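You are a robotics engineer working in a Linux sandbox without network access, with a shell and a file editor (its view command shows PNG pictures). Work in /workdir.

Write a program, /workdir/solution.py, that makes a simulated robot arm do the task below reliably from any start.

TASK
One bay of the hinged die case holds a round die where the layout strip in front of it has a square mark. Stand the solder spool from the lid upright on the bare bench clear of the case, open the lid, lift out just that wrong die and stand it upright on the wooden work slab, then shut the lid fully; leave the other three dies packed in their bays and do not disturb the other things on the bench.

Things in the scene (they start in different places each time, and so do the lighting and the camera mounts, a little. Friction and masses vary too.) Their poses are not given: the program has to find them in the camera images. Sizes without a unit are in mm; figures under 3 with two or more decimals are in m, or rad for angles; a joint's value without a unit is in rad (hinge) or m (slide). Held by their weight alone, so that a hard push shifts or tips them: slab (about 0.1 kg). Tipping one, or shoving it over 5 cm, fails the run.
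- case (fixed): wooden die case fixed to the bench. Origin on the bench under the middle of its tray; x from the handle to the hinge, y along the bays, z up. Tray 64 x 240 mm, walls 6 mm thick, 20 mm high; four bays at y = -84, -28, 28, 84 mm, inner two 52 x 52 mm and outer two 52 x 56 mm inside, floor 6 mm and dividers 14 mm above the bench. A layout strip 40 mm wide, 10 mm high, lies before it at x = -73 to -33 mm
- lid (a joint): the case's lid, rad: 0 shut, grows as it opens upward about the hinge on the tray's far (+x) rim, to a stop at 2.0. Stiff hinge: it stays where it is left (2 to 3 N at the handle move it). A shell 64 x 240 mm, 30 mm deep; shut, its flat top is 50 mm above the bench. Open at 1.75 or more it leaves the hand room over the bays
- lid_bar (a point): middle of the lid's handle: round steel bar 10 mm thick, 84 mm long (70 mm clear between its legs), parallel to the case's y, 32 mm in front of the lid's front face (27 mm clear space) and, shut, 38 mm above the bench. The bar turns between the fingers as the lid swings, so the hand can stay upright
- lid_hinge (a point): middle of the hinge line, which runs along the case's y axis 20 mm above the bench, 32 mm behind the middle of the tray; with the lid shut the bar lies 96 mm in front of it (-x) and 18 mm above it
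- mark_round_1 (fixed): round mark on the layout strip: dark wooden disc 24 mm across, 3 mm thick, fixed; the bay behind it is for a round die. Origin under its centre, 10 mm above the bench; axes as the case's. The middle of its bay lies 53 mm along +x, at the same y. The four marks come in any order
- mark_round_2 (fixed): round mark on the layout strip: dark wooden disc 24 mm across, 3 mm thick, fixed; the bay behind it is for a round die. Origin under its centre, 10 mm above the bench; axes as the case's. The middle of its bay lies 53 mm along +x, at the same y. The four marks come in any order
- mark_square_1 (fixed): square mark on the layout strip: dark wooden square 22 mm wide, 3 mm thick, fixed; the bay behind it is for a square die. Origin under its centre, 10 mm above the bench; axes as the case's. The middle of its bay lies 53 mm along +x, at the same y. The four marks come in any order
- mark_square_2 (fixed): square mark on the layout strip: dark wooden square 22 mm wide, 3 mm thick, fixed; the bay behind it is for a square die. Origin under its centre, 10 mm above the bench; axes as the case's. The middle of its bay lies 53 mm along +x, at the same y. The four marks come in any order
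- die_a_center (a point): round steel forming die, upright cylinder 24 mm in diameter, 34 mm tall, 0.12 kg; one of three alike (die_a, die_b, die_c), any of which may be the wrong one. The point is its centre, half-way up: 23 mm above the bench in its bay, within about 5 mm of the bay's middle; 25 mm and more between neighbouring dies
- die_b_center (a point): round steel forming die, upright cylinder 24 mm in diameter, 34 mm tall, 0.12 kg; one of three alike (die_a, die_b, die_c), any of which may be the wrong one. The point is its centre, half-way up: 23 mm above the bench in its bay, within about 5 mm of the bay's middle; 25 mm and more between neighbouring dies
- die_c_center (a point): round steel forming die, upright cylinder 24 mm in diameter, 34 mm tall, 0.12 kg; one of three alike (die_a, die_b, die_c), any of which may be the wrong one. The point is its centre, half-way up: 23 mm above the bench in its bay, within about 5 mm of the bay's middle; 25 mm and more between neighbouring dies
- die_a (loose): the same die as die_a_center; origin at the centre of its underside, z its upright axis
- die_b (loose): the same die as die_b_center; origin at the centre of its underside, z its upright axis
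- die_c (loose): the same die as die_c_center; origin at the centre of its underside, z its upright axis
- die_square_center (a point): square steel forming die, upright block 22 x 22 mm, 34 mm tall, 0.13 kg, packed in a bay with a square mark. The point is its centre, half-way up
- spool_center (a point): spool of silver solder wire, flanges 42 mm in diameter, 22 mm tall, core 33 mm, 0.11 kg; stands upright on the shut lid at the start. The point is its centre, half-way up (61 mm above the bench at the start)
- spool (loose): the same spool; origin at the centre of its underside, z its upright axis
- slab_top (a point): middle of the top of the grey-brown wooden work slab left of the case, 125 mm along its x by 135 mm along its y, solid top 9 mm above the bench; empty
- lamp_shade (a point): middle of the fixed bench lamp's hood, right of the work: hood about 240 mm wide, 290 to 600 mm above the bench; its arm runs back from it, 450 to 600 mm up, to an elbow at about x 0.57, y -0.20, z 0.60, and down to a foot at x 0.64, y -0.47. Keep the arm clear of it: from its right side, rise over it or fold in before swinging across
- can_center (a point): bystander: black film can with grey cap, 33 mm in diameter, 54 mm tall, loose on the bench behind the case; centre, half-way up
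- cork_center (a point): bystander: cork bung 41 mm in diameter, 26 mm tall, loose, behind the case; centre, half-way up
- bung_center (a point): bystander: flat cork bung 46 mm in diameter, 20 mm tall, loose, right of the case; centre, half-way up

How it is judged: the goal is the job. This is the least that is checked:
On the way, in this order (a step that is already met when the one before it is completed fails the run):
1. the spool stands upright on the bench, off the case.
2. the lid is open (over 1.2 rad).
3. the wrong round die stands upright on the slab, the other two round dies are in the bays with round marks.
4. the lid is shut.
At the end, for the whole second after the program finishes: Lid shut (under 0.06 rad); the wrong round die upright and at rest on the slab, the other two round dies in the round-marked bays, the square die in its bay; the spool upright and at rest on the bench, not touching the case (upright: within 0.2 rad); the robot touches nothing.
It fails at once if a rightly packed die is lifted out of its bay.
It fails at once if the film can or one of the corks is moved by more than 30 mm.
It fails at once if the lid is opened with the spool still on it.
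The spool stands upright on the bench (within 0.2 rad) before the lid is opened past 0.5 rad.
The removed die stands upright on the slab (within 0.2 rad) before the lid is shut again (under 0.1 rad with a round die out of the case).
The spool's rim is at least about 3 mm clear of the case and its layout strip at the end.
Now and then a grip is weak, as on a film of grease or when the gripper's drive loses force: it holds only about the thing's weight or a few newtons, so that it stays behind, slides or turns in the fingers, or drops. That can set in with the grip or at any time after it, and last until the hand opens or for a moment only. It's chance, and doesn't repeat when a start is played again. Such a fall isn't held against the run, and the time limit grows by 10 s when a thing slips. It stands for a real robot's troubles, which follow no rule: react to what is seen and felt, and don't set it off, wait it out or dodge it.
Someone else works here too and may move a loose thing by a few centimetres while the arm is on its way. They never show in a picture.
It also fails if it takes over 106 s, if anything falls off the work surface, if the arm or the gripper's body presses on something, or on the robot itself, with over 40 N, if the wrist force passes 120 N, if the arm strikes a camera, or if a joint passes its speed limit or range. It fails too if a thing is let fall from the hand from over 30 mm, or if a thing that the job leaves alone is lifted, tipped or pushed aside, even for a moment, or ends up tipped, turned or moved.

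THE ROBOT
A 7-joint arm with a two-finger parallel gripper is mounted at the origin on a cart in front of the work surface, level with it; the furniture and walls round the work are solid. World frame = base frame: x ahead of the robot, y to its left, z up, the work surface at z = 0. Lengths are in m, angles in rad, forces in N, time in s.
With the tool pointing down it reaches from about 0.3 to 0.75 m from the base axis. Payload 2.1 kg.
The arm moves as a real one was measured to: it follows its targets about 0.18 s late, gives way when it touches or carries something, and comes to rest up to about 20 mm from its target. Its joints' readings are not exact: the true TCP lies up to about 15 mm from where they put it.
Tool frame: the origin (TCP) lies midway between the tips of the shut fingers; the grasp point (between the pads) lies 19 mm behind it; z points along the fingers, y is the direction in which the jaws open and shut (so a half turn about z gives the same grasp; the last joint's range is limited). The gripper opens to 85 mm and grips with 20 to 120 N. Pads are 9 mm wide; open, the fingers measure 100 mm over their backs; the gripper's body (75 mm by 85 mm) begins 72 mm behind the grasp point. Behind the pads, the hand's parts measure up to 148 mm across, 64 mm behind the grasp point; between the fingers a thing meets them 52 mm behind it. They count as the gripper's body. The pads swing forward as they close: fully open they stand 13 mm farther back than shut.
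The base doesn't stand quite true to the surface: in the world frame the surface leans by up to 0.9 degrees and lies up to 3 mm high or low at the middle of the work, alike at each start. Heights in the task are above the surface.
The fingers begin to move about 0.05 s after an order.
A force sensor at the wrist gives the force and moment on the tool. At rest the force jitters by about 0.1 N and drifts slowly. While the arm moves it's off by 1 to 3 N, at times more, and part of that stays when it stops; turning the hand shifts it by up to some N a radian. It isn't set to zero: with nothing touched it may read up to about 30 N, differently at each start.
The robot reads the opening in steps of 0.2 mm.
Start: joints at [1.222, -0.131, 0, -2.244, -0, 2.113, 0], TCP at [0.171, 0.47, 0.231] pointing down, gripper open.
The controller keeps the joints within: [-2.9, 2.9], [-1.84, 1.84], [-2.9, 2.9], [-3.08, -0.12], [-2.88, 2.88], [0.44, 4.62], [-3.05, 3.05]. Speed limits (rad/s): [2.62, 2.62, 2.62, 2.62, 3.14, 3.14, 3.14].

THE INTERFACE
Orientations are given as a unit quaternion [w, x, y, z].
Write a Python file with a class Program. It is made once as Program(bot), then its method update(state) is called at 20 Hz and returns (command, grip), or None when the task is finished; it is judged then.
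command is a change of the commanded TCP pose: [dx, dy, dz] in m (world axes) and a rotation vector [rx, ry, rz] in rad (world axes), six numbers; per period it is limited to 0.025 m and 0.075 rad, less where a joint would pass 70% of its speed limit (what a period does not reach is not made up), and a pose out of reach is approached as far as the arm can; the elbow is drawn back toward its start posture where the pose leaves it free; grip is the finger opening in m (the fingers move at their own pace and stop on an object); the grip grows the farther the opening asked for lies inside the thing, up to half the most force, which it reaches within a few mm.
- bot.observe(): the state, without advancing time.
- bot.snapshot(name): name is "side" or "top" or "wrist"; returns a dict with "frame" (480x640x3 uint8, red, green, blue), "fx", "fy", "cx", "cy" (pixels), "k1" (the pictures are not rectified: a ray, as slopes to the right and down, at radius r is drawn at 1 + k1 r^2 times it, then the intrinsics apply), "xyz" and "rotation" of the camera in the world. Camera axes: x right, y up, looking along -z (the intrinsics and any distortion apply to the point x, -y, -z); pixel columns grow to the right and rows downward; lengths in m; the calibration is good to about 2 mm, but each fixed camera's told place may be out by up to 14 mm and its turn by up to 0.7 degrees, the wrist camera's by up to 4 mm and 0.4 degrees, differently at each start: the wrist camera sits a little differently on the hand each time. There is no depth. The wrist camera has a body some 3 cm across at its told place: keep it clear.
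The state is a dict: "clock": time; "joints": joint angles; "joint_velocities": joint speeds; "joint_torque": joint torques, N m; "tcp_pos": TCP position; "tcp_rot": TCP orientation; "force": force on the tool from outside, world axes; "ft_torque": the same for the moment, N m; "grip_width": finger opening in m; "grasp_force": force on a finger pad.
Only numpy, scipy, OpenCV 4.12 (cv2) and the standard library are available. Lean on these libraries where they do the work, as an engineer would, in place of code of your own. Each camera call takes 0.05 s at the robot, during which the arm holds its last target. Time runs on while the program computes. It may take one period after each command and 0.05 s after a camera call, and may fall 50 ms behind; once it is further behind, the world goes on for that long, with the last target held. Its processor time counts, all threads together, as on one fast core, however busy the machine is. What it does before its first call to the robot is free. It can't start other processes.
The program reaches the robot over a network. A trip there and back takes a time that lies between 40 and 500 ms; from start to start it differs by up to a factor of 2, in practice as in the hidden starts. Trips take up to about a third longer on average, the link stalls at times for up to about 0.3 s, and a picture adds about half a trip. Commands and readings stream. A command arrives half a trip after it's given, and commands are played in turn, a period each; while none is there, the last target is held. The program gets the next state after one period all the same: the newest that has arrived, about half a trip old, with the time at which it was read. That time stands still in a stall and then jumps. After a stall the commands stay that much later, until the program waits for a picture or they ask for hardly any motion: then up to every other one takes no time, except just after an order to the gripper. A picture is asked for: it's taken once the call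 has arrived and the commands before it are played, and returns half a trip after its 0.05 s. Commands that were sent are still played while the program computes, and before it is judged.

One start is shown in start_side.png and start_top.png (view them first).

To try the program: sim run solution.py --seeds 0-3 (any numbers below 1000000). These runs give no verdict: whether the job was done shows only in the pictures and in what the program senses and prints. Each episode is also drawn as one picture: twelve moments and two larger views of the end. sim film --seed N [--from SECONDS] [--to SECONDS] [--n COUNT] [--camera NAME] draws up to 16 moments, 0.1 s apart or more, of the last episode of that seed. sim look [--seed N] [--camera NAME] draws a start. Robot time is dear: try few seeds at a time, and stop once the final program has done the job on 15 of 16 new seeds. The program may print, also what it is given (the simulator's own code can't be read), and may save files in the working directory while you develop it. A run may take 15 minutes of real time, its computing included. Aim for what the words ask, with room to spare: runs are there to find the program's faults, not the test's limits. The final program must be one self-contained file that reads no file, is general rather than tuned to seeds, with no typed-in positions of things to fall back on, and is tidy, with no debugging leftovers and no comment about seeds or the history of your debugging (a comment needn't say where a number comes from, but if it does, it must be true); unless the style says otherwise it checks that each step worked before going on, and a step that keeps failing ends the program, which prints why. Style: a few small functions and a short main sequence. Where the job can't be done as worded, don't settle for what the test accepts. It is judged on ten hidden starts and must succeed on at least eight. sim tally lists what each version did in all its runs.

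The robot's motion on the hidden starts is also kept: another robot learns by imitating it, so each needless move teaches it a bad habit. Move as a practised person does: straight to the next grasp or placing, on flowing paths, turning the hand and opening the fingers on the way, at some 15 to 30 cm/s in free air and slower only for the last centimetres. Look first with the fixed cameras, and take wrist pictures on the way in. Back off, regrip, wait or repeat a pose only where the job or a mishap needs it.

View /workdir/start_side.png

View /workdir/start_top.png

```bash
cd /workdir; ls -la; sim --help; sim run --help; sim film --help; sim look --help; nproc; python3 -V
```

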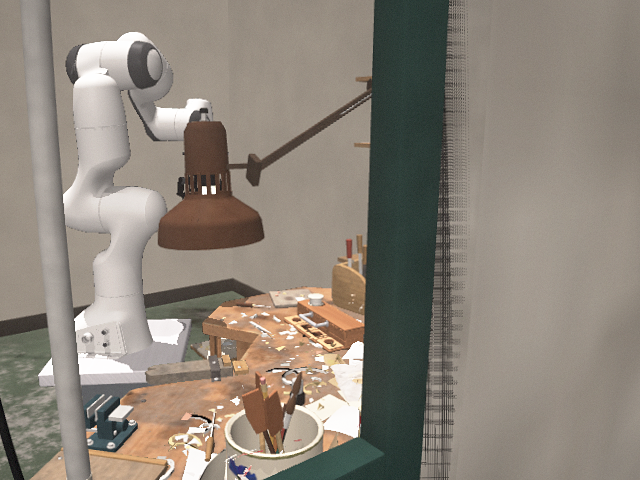

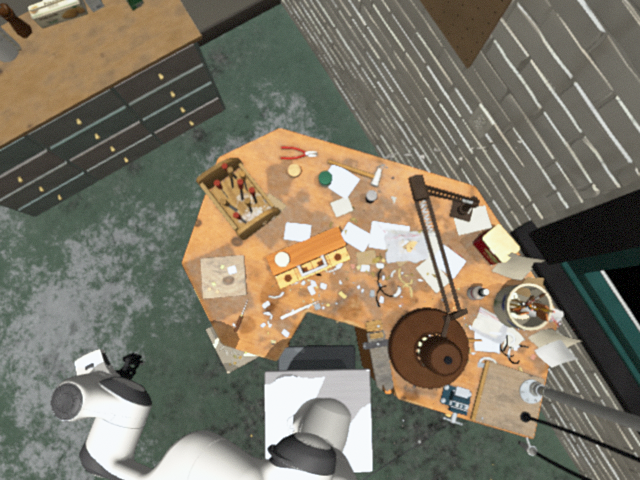

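```text
total 1060
drwxr-xr-x  3 agent agent   4096 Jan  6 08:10 .
drwxr-xr-x 23 root  root    4096 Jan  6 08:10 ..
drwxr-xr-x  2 agent agent   4096 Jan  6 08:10 pics
-rw-r--r--  1 agent agent 496995 Jan  1  1970 start_side.png
-rw-r--r--  1 agent agent 572148 Jan  1  1970 start_top.png
usage: sim [-h] {run,look,film,tally} ...

positional arguments:
  {run,look,film,tally}

options:
  -h, --help            show this help message and exit
usage: sim run [-h] [--seeds SEEDS] [--film] program

positional arguments:
  program

options:
  -h, --help     show this help message and exit
  --seeds SEEDS
  --film
usage: sim film [-h] [--seed SEED] [--from START] [--to STOP] [--n N]
                [--camera CAMERA]

options:
  -h, --help       show this help message and exit
  --seed SEED
  --from START
  --to STOP
  --n N
  --camera CAMERA
usage: sim look [-h] [--seed SEED] [--camera CAMERA]

options:
  -h, --help       show this help message and exit
  --seed SEED
  --camera CAMERA
4
Python 3.13.15
```

```bash
cd /workdir; cat > probe0.py <<'E'
import pickle, numpy as np, time
class Program:
    def __init__(s, bot):
        s.bot=bot
        st=bot.observe(); print(st)
        d={'st':st}
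        for n in ('top','side','wrist'):
            d[n]=bot.snapshot(n); print(n,{k:v for k,v in d[n].items() if k!='frame'}, bot.observe()['clock'])
        import os
        k=len(os.listdir('/workdir/d0'))
        pickle.dump(d,open(f'/workdir/d0/{k}.pkl','wb'))
    def update(s,st):
        return None
E
mkdir -p d0; time sim run probe0.py --seeds 0-1; ls d0 pics; sim look --seed 2 --camera top; sim tally
```

```text
seed 0: ran (1.89 s)
  peaks (forces smoothed over 0.04 s; joint_speed as a share of its limit): {'wrist_N': 0.04, 'joint_speed': 0.0}
  printed:
    {'clock': 0.0, 'joints': array([ 1.22198545e+00, -1.25136296e-01,  2.78549744e-05, -2.24386060e+00,
           -1.30406269e-07,  2.11261731e+00,  2.75173430e-05]), 'joint_velocities': array([-0.00225184, -0.00082449, -0.00175703, -0.0005016 ,  0.00091527,
            0.00320882,  0.0003115 ]), 'joint_torque': array([  0.18799314, -27.33496187,   0.09804976,  23.67697513,
             0.69035532,   2.54478953,   0.04266257]), 'tcp_pos': array([0.17065595, 0.46928485, 0.22825739]), 'tcp_rot': array([ 0.00175327,  0.81907504,  0.57367826, -0.00249998]), 'force': array([ 2.29689044,  4.40884203, -7.38444136]), 'ft_torque': array([ 0.10912281, -0.1433629 , -0.0528341 ]), 'grasp_force': 0.0, 'grip_width': 0.085383}
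    top {'fx': 500.869067164462, 'fy': 500.869067164462, 'cx': 324.0934424183587, 'cy': 236.82177414966435, 'k1': -0.04128810746450078, 'xyz': array([0.35272694, 0.01618752, 1.56107652]), 'rotation': array([-0.70478057, -0.04191575,  0.04537742,  0.70673071])} 0.15
    side {'fx': 545.0464138374654, 'fy': 545.0464138374654, 'cx': 323.91875178270556, 'cy': 240.9682764683128, 'k1': -0.07489116749251569, 'xyz': array([ 0.26473984, -1.27611911,  0.53073325]), 'rotation': array([ 0.77405127,  0.62634414, -0.04951495, -0.07801232])} 0.35
    wrist {'fx': 386.8445869344681, 'fy': 386.8445869344681, 'cx': 312.6514674666233, 'cy': 229.4823612943296, 'k1': -0.05498776435984241, 'xyz': array([0.13119548, 0.39857623, 0.40007966]), 'rotation': array([ 0.17203194, -0.02427889, -0.13938276,  0.97487845])} 0.5417
seed 1: ran (2.2 s)
  peaks (forces smoothed over 0.04 s; joint_speed as a share of its limit): {'wrist_N': 0.04, 'joint_speed': 0.0}
  printed:
    {'clock': 0.0, 'joints': array([ 1.22200303e+00, -1.25120188e-01,  3.34345687e-06, -2.24387810e+00,
            4.83464307e-06,  2.11266380e+00, -7.22322179e-06]), 'joint_velocities': array([-1.92916311e-03, -5.01645339e-06,  2.45288039e-03,  1.40732135e-03,
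            1.19225151e-03,  1.53389435e-03,  9.43678456e-04]), 'joint_torque': array([  0.18994083, -27.32046923,   0.10501691,  23.694227  ,
             0.70326518,   2.55035573,   0.04243566]), 'tcp_pos': array([0.17065945, 0.4692886 , 0.22824535]), 'tcp_rot': array([ 0.00174653,  0.81906776,  0.57368869, -0.00249683]), 'force': array([ 0.65495233, -4.20719982, -1.90428928]), 'ft_torque': array([-0.04646027,  0.01008882, -0.04853617]), 'grasp_force': 0.0, 'grip_width': 0.085383}
    top {'fx': 500.869067164462, 'fy': 500.869067164462, 'cx': 324.0934424183587, 'cy': 236.82177414966435, 'k1': -0.04128810746450078, 'xyz': array([0.34268327, 0.00847892, 1.55019864]), 'rotation': array([-0.69955295, -0.03386382,  0.0365836 ,  0.71283978])} 0.2167
    side {'fx': 545.0464138374654, 'fy': 545.0464138374654, 'cx': 323.91875178270556, 'cy': 240.9682764683128, 'k1': -0.07489116749251569, 'xyz': array([ 0.28237956, -1.27187461,  0.55500387]), 'rotation': array([ 0.78650698,  0.61145757, -0.05082265, -0.07030973])} 0.5083
    wrist {'fx': 386.8445869344681, 'fy': 386.8445869344681, 'cx': 312.6514674666233, 'cy': 229.4823612943296, 'k1': -0.05498776435984241, 'xyz': array([0.13119591, 0.39857619, 0.40007461]), 'rotation': array([ 0.1720319 , -0.02427893, -0.13938269,  0.97487847])} 0.8167
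2 run
d0:
0.pkl
1.pkl

pics:
picture: /workdir/pics/look_1.png
version 1, probe0.py: 2 runs, on seeds 0-1; peak wrist force 0 N, highest fall 0 mm, largest shift of a thing to be left alone 0 mm
The program as it stands hasn't run.

real	0m7.872s
user	0m0.016s
sys	0m0.018s
```

```bash
cd /workdir; ls pics; for s in 3 4 5 6 7 8; do sim look --seed $s --camera top; done; python3 -c "
import cv2,pickle,numpy as np
print(cv2.imread('pics/look_1.png').shape)
o=[]
for k in (0,1):
    d=pickle.load(open(f'd0/{k}.pkl','rb'))
    o.append(cv2.resize(d['top']['frame'][150:370,170:430,::-1],None,fx=3.5,fy=3.5,interpolation=cv2.INTER_CUBIC))
cv2.imwrite('v.png',np.hstack(o))
cv2.imwrite('w.png',np.hstack([d['wrist']['frame'][...,::-1],d['side']['frame'][...,::-1]]))
"
```

View /workdir/v.png

View /workdir/w.png

```text
look_1.png
picture: /workdir/pics/look_2.png
picture: /workdir/pics/look_3.png
picture: /workdir/pics/look_4.png
picture: /workdir/pics/look_5.png
picture: /workdir/pics/look_6.png
picture: /workdir/pics/look_7.png
(480, 640, 3)
```

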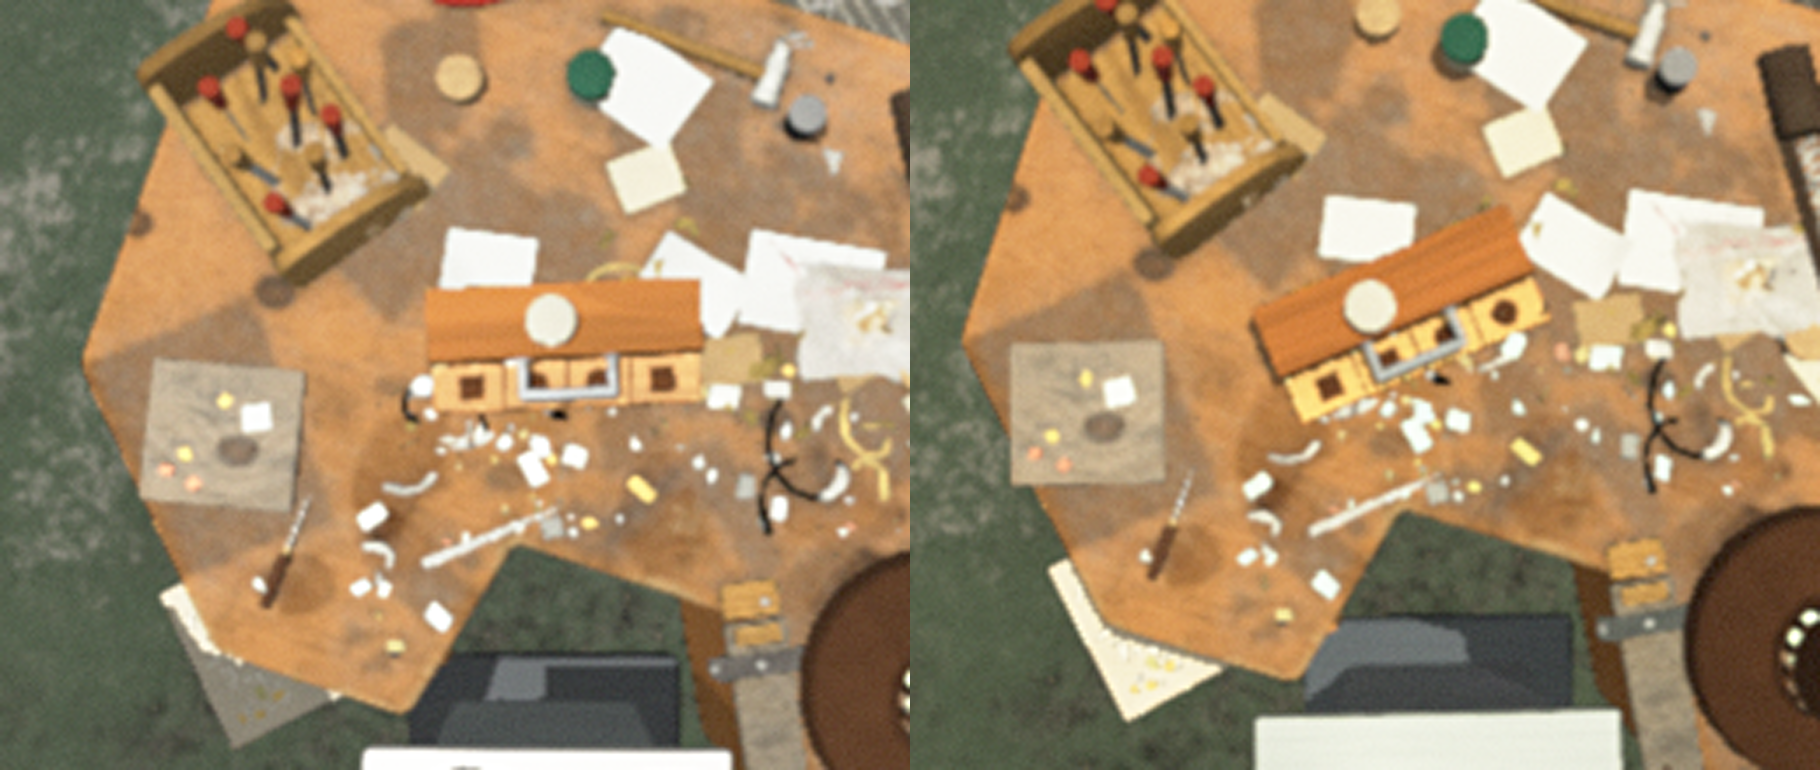

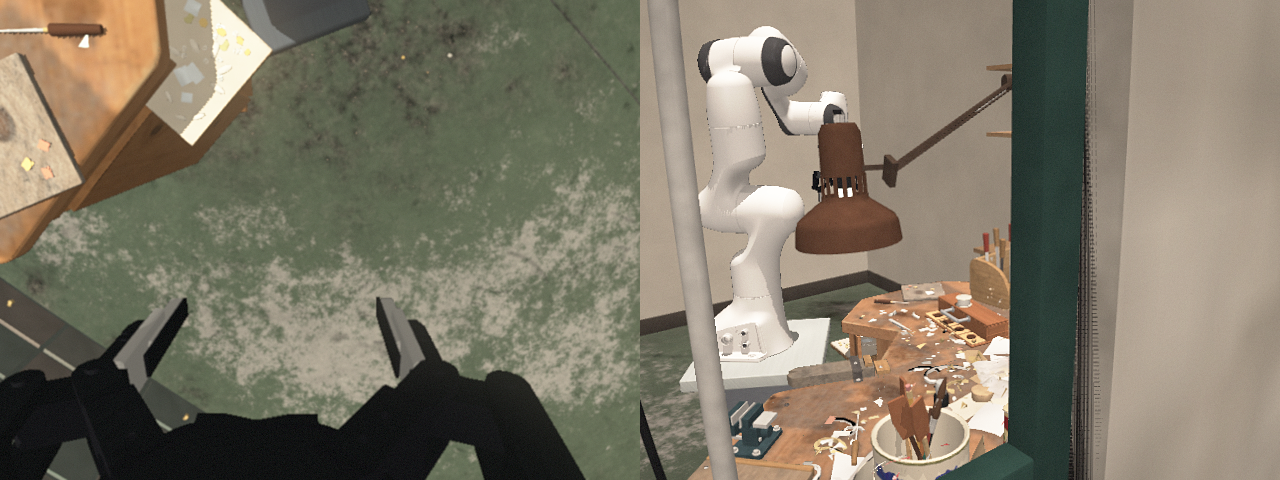

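```bash
cd /workdir; for s in 9 10 11 12 13; do sim look --seed $s --camera top >/dev/null; done; python3 -c "
import cv2,pickle,numpy as np
o=[cv2.resize(cv2.imread(f'pics/look_{k}.png')[150:370,170:430],None,fx=1.9,fy=1.9,interpolation=cv2.INTER_CUBIC) for k in range(1,13)]
cv2.imwrite('v.png',np.vstack([np.hstack(o[i:i+4]) for i in (0,4,8)]))
"
cat > common.py <<'E'
import numpy as np, cv2
from scipy.spatial.transform import Rotation as Rot
def R(q): return Rot.from_quat(np.roll(q,-1)).as_matrix()
def proj(c,P):
    p=(np.asarray(P)-c['xyz'])@R(c['rotation'])
    x=p[...,0]/-p[...,2]; y=-p[...,1]/-p[...,2]
    k=1+c['k1']*(x*x+y*y)
    return np.stack([c['cx']+c['fx']*x*k,c['cy']+c['fy']*y*k],-1)
def ortho(c,x0,x1,y0,y1,z,res):
    X,Y=np.meshgrid(np.arange(x1,x0,-res),np.arange(y1,y0,-res),indexing='ij')
    uv=proj(c,np.stack([X,Y,X*0+z],-1)).astype(np.float32)
    return cv2.remap(c['frame'],uv[...,0],uv[...,1],cv2.INTER_CUBIC)[...,::-1].copy()
E
python3 -c "
from common import *
import pickle
d=pickle.load(open('d0/0.pkl','rb'))
im=ortho(d['top'],.1,.9,-.5,.6,0,.0008)
for x in np.arange(.1,.9,.1):
    r=int((.9-x)/.0008); cv2.line(im,(0,r),(2000,r),(255,0,0),1); cv2.putText(im,'%.1f'%x,(0,r),0,.6,(255,255,0))
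for y in np.arange(-.5,.6,.1):
    r=int((.6-y)/.0008); cv2.line(im,(r,0),(r,2000),(255,0,0),1); cv2.putText(im,'%.1f'%y,(r,20),0,.6,(255,255,0))
cv2.imwrite('w.png',im)
st=d['st'];Rt=R(st['tcp_rot']);print(Rt, Rt.T@(d['wrist']['xyz']-st['tcp_pos']), Rt.T@R(d['wrist']['rotation']),sep='\n')
"
```

View /workdir/v.png

View /workdir/w.png

```text
[[ 3.41774002e-01  9.39779862e-01 -2.08370908e-03]
 [ 9.39762330e-01 -3.41780354e-01 -5.74048123e-03]
 [-6.10695949e-03  3.75594121e-06 -9.99981352e-01]]
[-0.08098518 -0.0129167  -0.17133094]
[[ 4.30674109e-04 -9.58237422e-01 -2.85973525e-01]
 [-9.99999712e-01 -5.91433335e-04  4.75776801e-04]
 [-6.25041411e-04  2.85973238e-01 -9.58237401e-01]]
```

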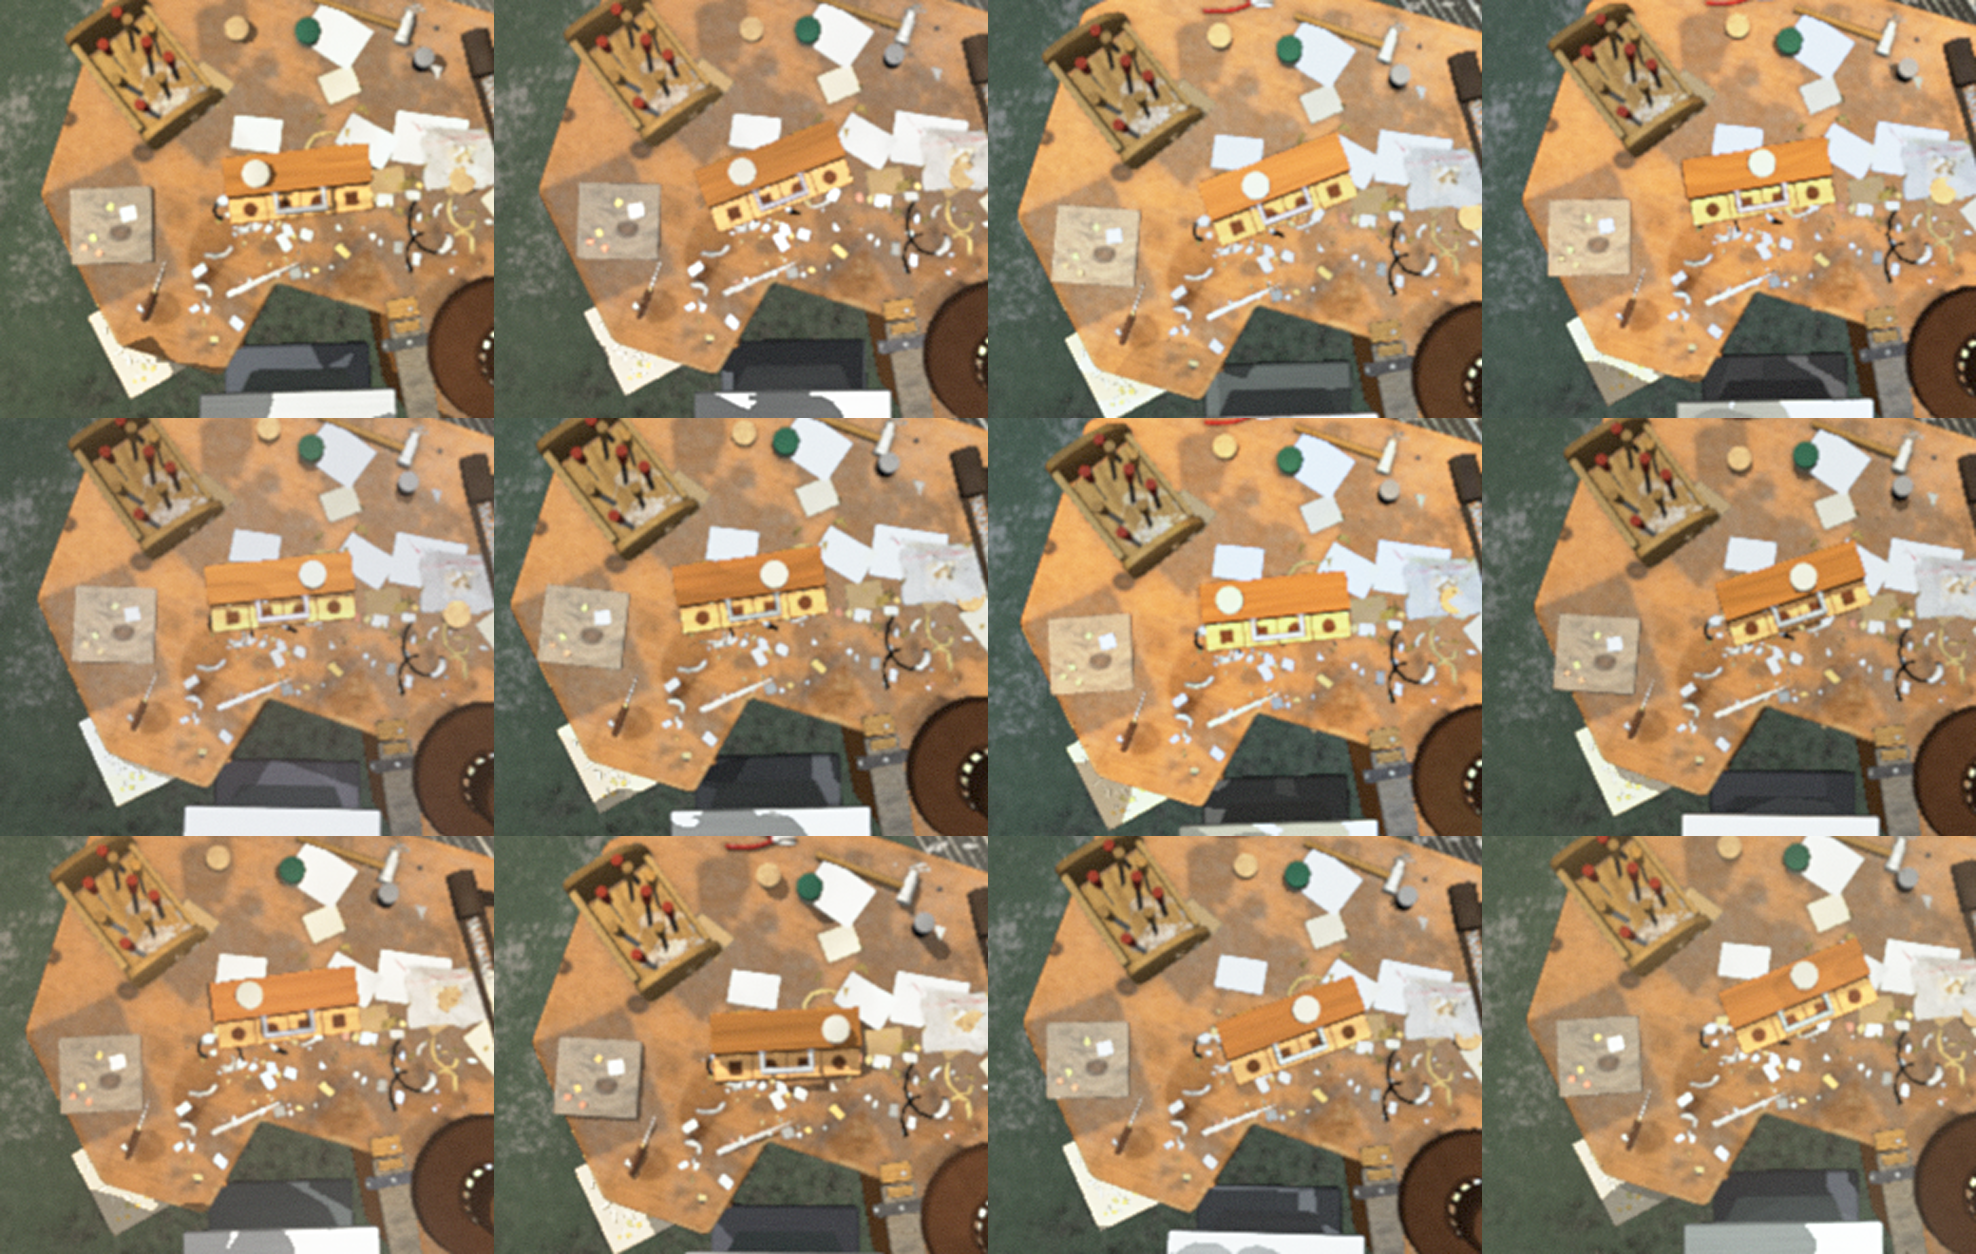

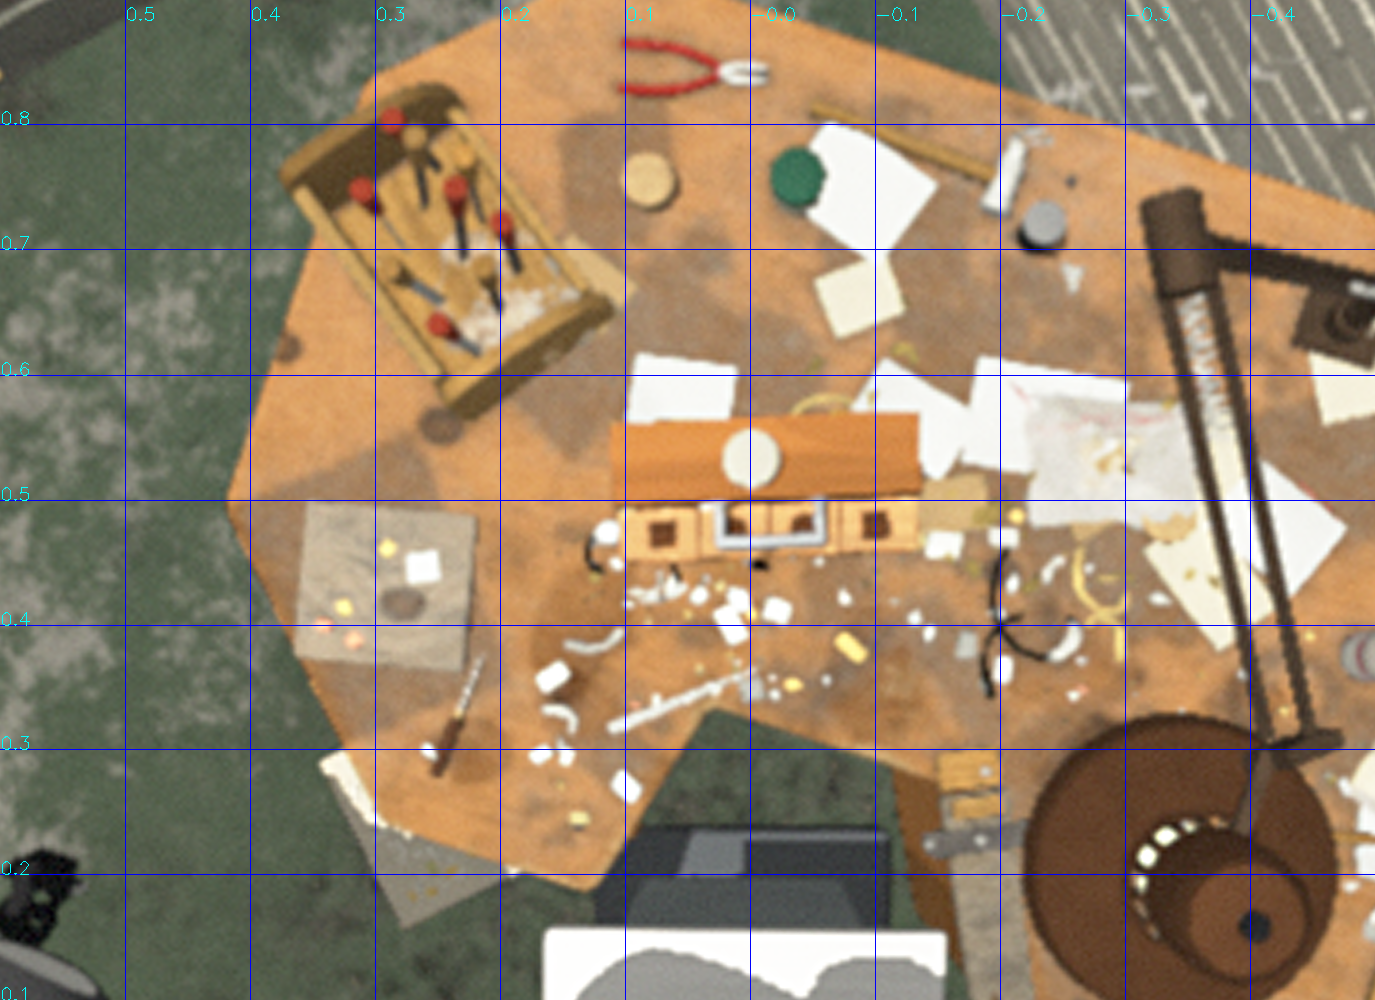

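```bash
cd /workdir; cat > probe1.py <<'E'
import pickle, numpy as np, os
from scipy.spatial.transform import Rotation as Rot
def R(q): return Rot.from_quat(np.roll(q,-1))
def down(y): return Rot.from_euler('z',y)*Rot.from_euler('x',np.pi)
class Program:
    def __init__(s, bot):
        s.bot=bot; s.st=bot.observe(); s.p=s.st['tcp_pos'].copy(); s.r=R(s.st['tcp_rot']); s.g=.085
        s.log=[]; s.pics=[]; s.gen=s.main()
    def snap(s,n='wrist'):
        c=s.bot.snapshot(n); s.pics.append((n,c,s.bot.observe(),len(s.log)))
    def go(s,p,yaw,T,hold=0):
        p0=s.p.copy(); r0=s.r; rv=(down(yaw)*r0.inv()).as_rotvec(); n=int(T*20); a0=0
        for i in range(1,n+1):
            t=i/n; a=t*t*(3-2*t); d=(np.array(p)-p0)*(a-a0); w=rv*(a-a0); a0=a
            s.p=s.p+d; s.r=Rot.from_rotvec(w)*s.r
            yield np.r_[d,w],s.g
        for i in range(int(hold*20)): yield np.zeros(6),s.g
    def main(s):
        s.snap('top'); s.snap('side'); s.snap()
        yield from s.go([.40,.25,.22],1.5,1.6); s.snap()
        yield from s.go([.49,.03,.17],1.75,1.4); s.snap()
        yield from s.go(s.p,1.75,.1,1.2); s.snap(); s.snap('top')
        s.g=.06
        yield from s.go([.51,.0,.12],1.75,.8,1.2); s.snap()
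        s.g=.03
        yield from s.go([.47,-.01,.10],1.75,.8,1.2); s.snap()
        yield from s.go(s.p+[.003,0,0],1.75,.1,.8)
        yield from s.go(s.p+[.003,0,0],1.75,.1,.8)
        yield from s.go(s.p+[0,.003,0],1.75,.1,.8)
        yield from s.go(s.p+[0,.003,0],1.75,.1,.8)
        yield from s.go(s.p+[0,0,.003],1.75,.1,.8)
        yield from s.go(s.p+[0,0,.003],1.75,.1,.8)
        s.g=.04
        yield from s.go([.52,.0,.15],.2,1.8,1.2); s.snap()
        s.g=0
        yield from s.go([.43,.29,.10],.5,1.8,1.2); s.snap(); s.snap('top')
        os.makedirs('/workdir/d1',exist_ok=True)
        pickle.dump((s.log,s.pics),open(f'/workdir/d1/{len(os.listdir("/workdir/d1"))}.pkl','wb'))
    def update(s,st):
        s.st=st; s.log.append((st,s.p.copy(),s.r.as_matrix(),s.g))
        return next(s.gen,None)
E
sim run probe1.py --seeds 2; sim run probe1.py --seeds 3; python3 -c "
from common import *
import pickle
for k in (0,1):
  log,pics=pickle.load(open(f'd1/{k}.pkl','rb'))
  w=[c['frame'][...,::-1] for n,c,_,_ in pics if n=='wrist']
  cv2.imwrite(f'v{k}.png',np.vstack([np.hstack(w[1:4]),np.hstack(w[4:7]),np.hstack([w[7],w[0],pics[-1][1]['frame'][...,::-1]])]))
import matplotlib
"
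```

View /workdir/v0.png

```text
seed 2: ran (24.37 s)
  peaks (forces smoothed over 0.04 s; joint_speed as a share of its limit): {'wrist_N': 1.11, 'joint_speed': 0.41}; upsets: ['slab was moved 19 mm at 20.7 s']
seed 2 drawn, picture: /workdir/pics/film_3_2.png
1 run
seed 3: ran (23.37 s)
  peaks (forces smoothed over 0.04 s; joint_speed as a share of its limit): {'wrist_N': 1.11, 'joint_speed': 0.41}; upsets: ['slab was moved 25 mm at 1.5 s']
seed 3 drawn, picture: /workdir/pics/film_4_3.png
1 run
Traceback (most recent call last):
  File "<string>", line 8, in <module>
    import matplotlib
ModuleNotFoundError: No module named 'matplotlib'
```

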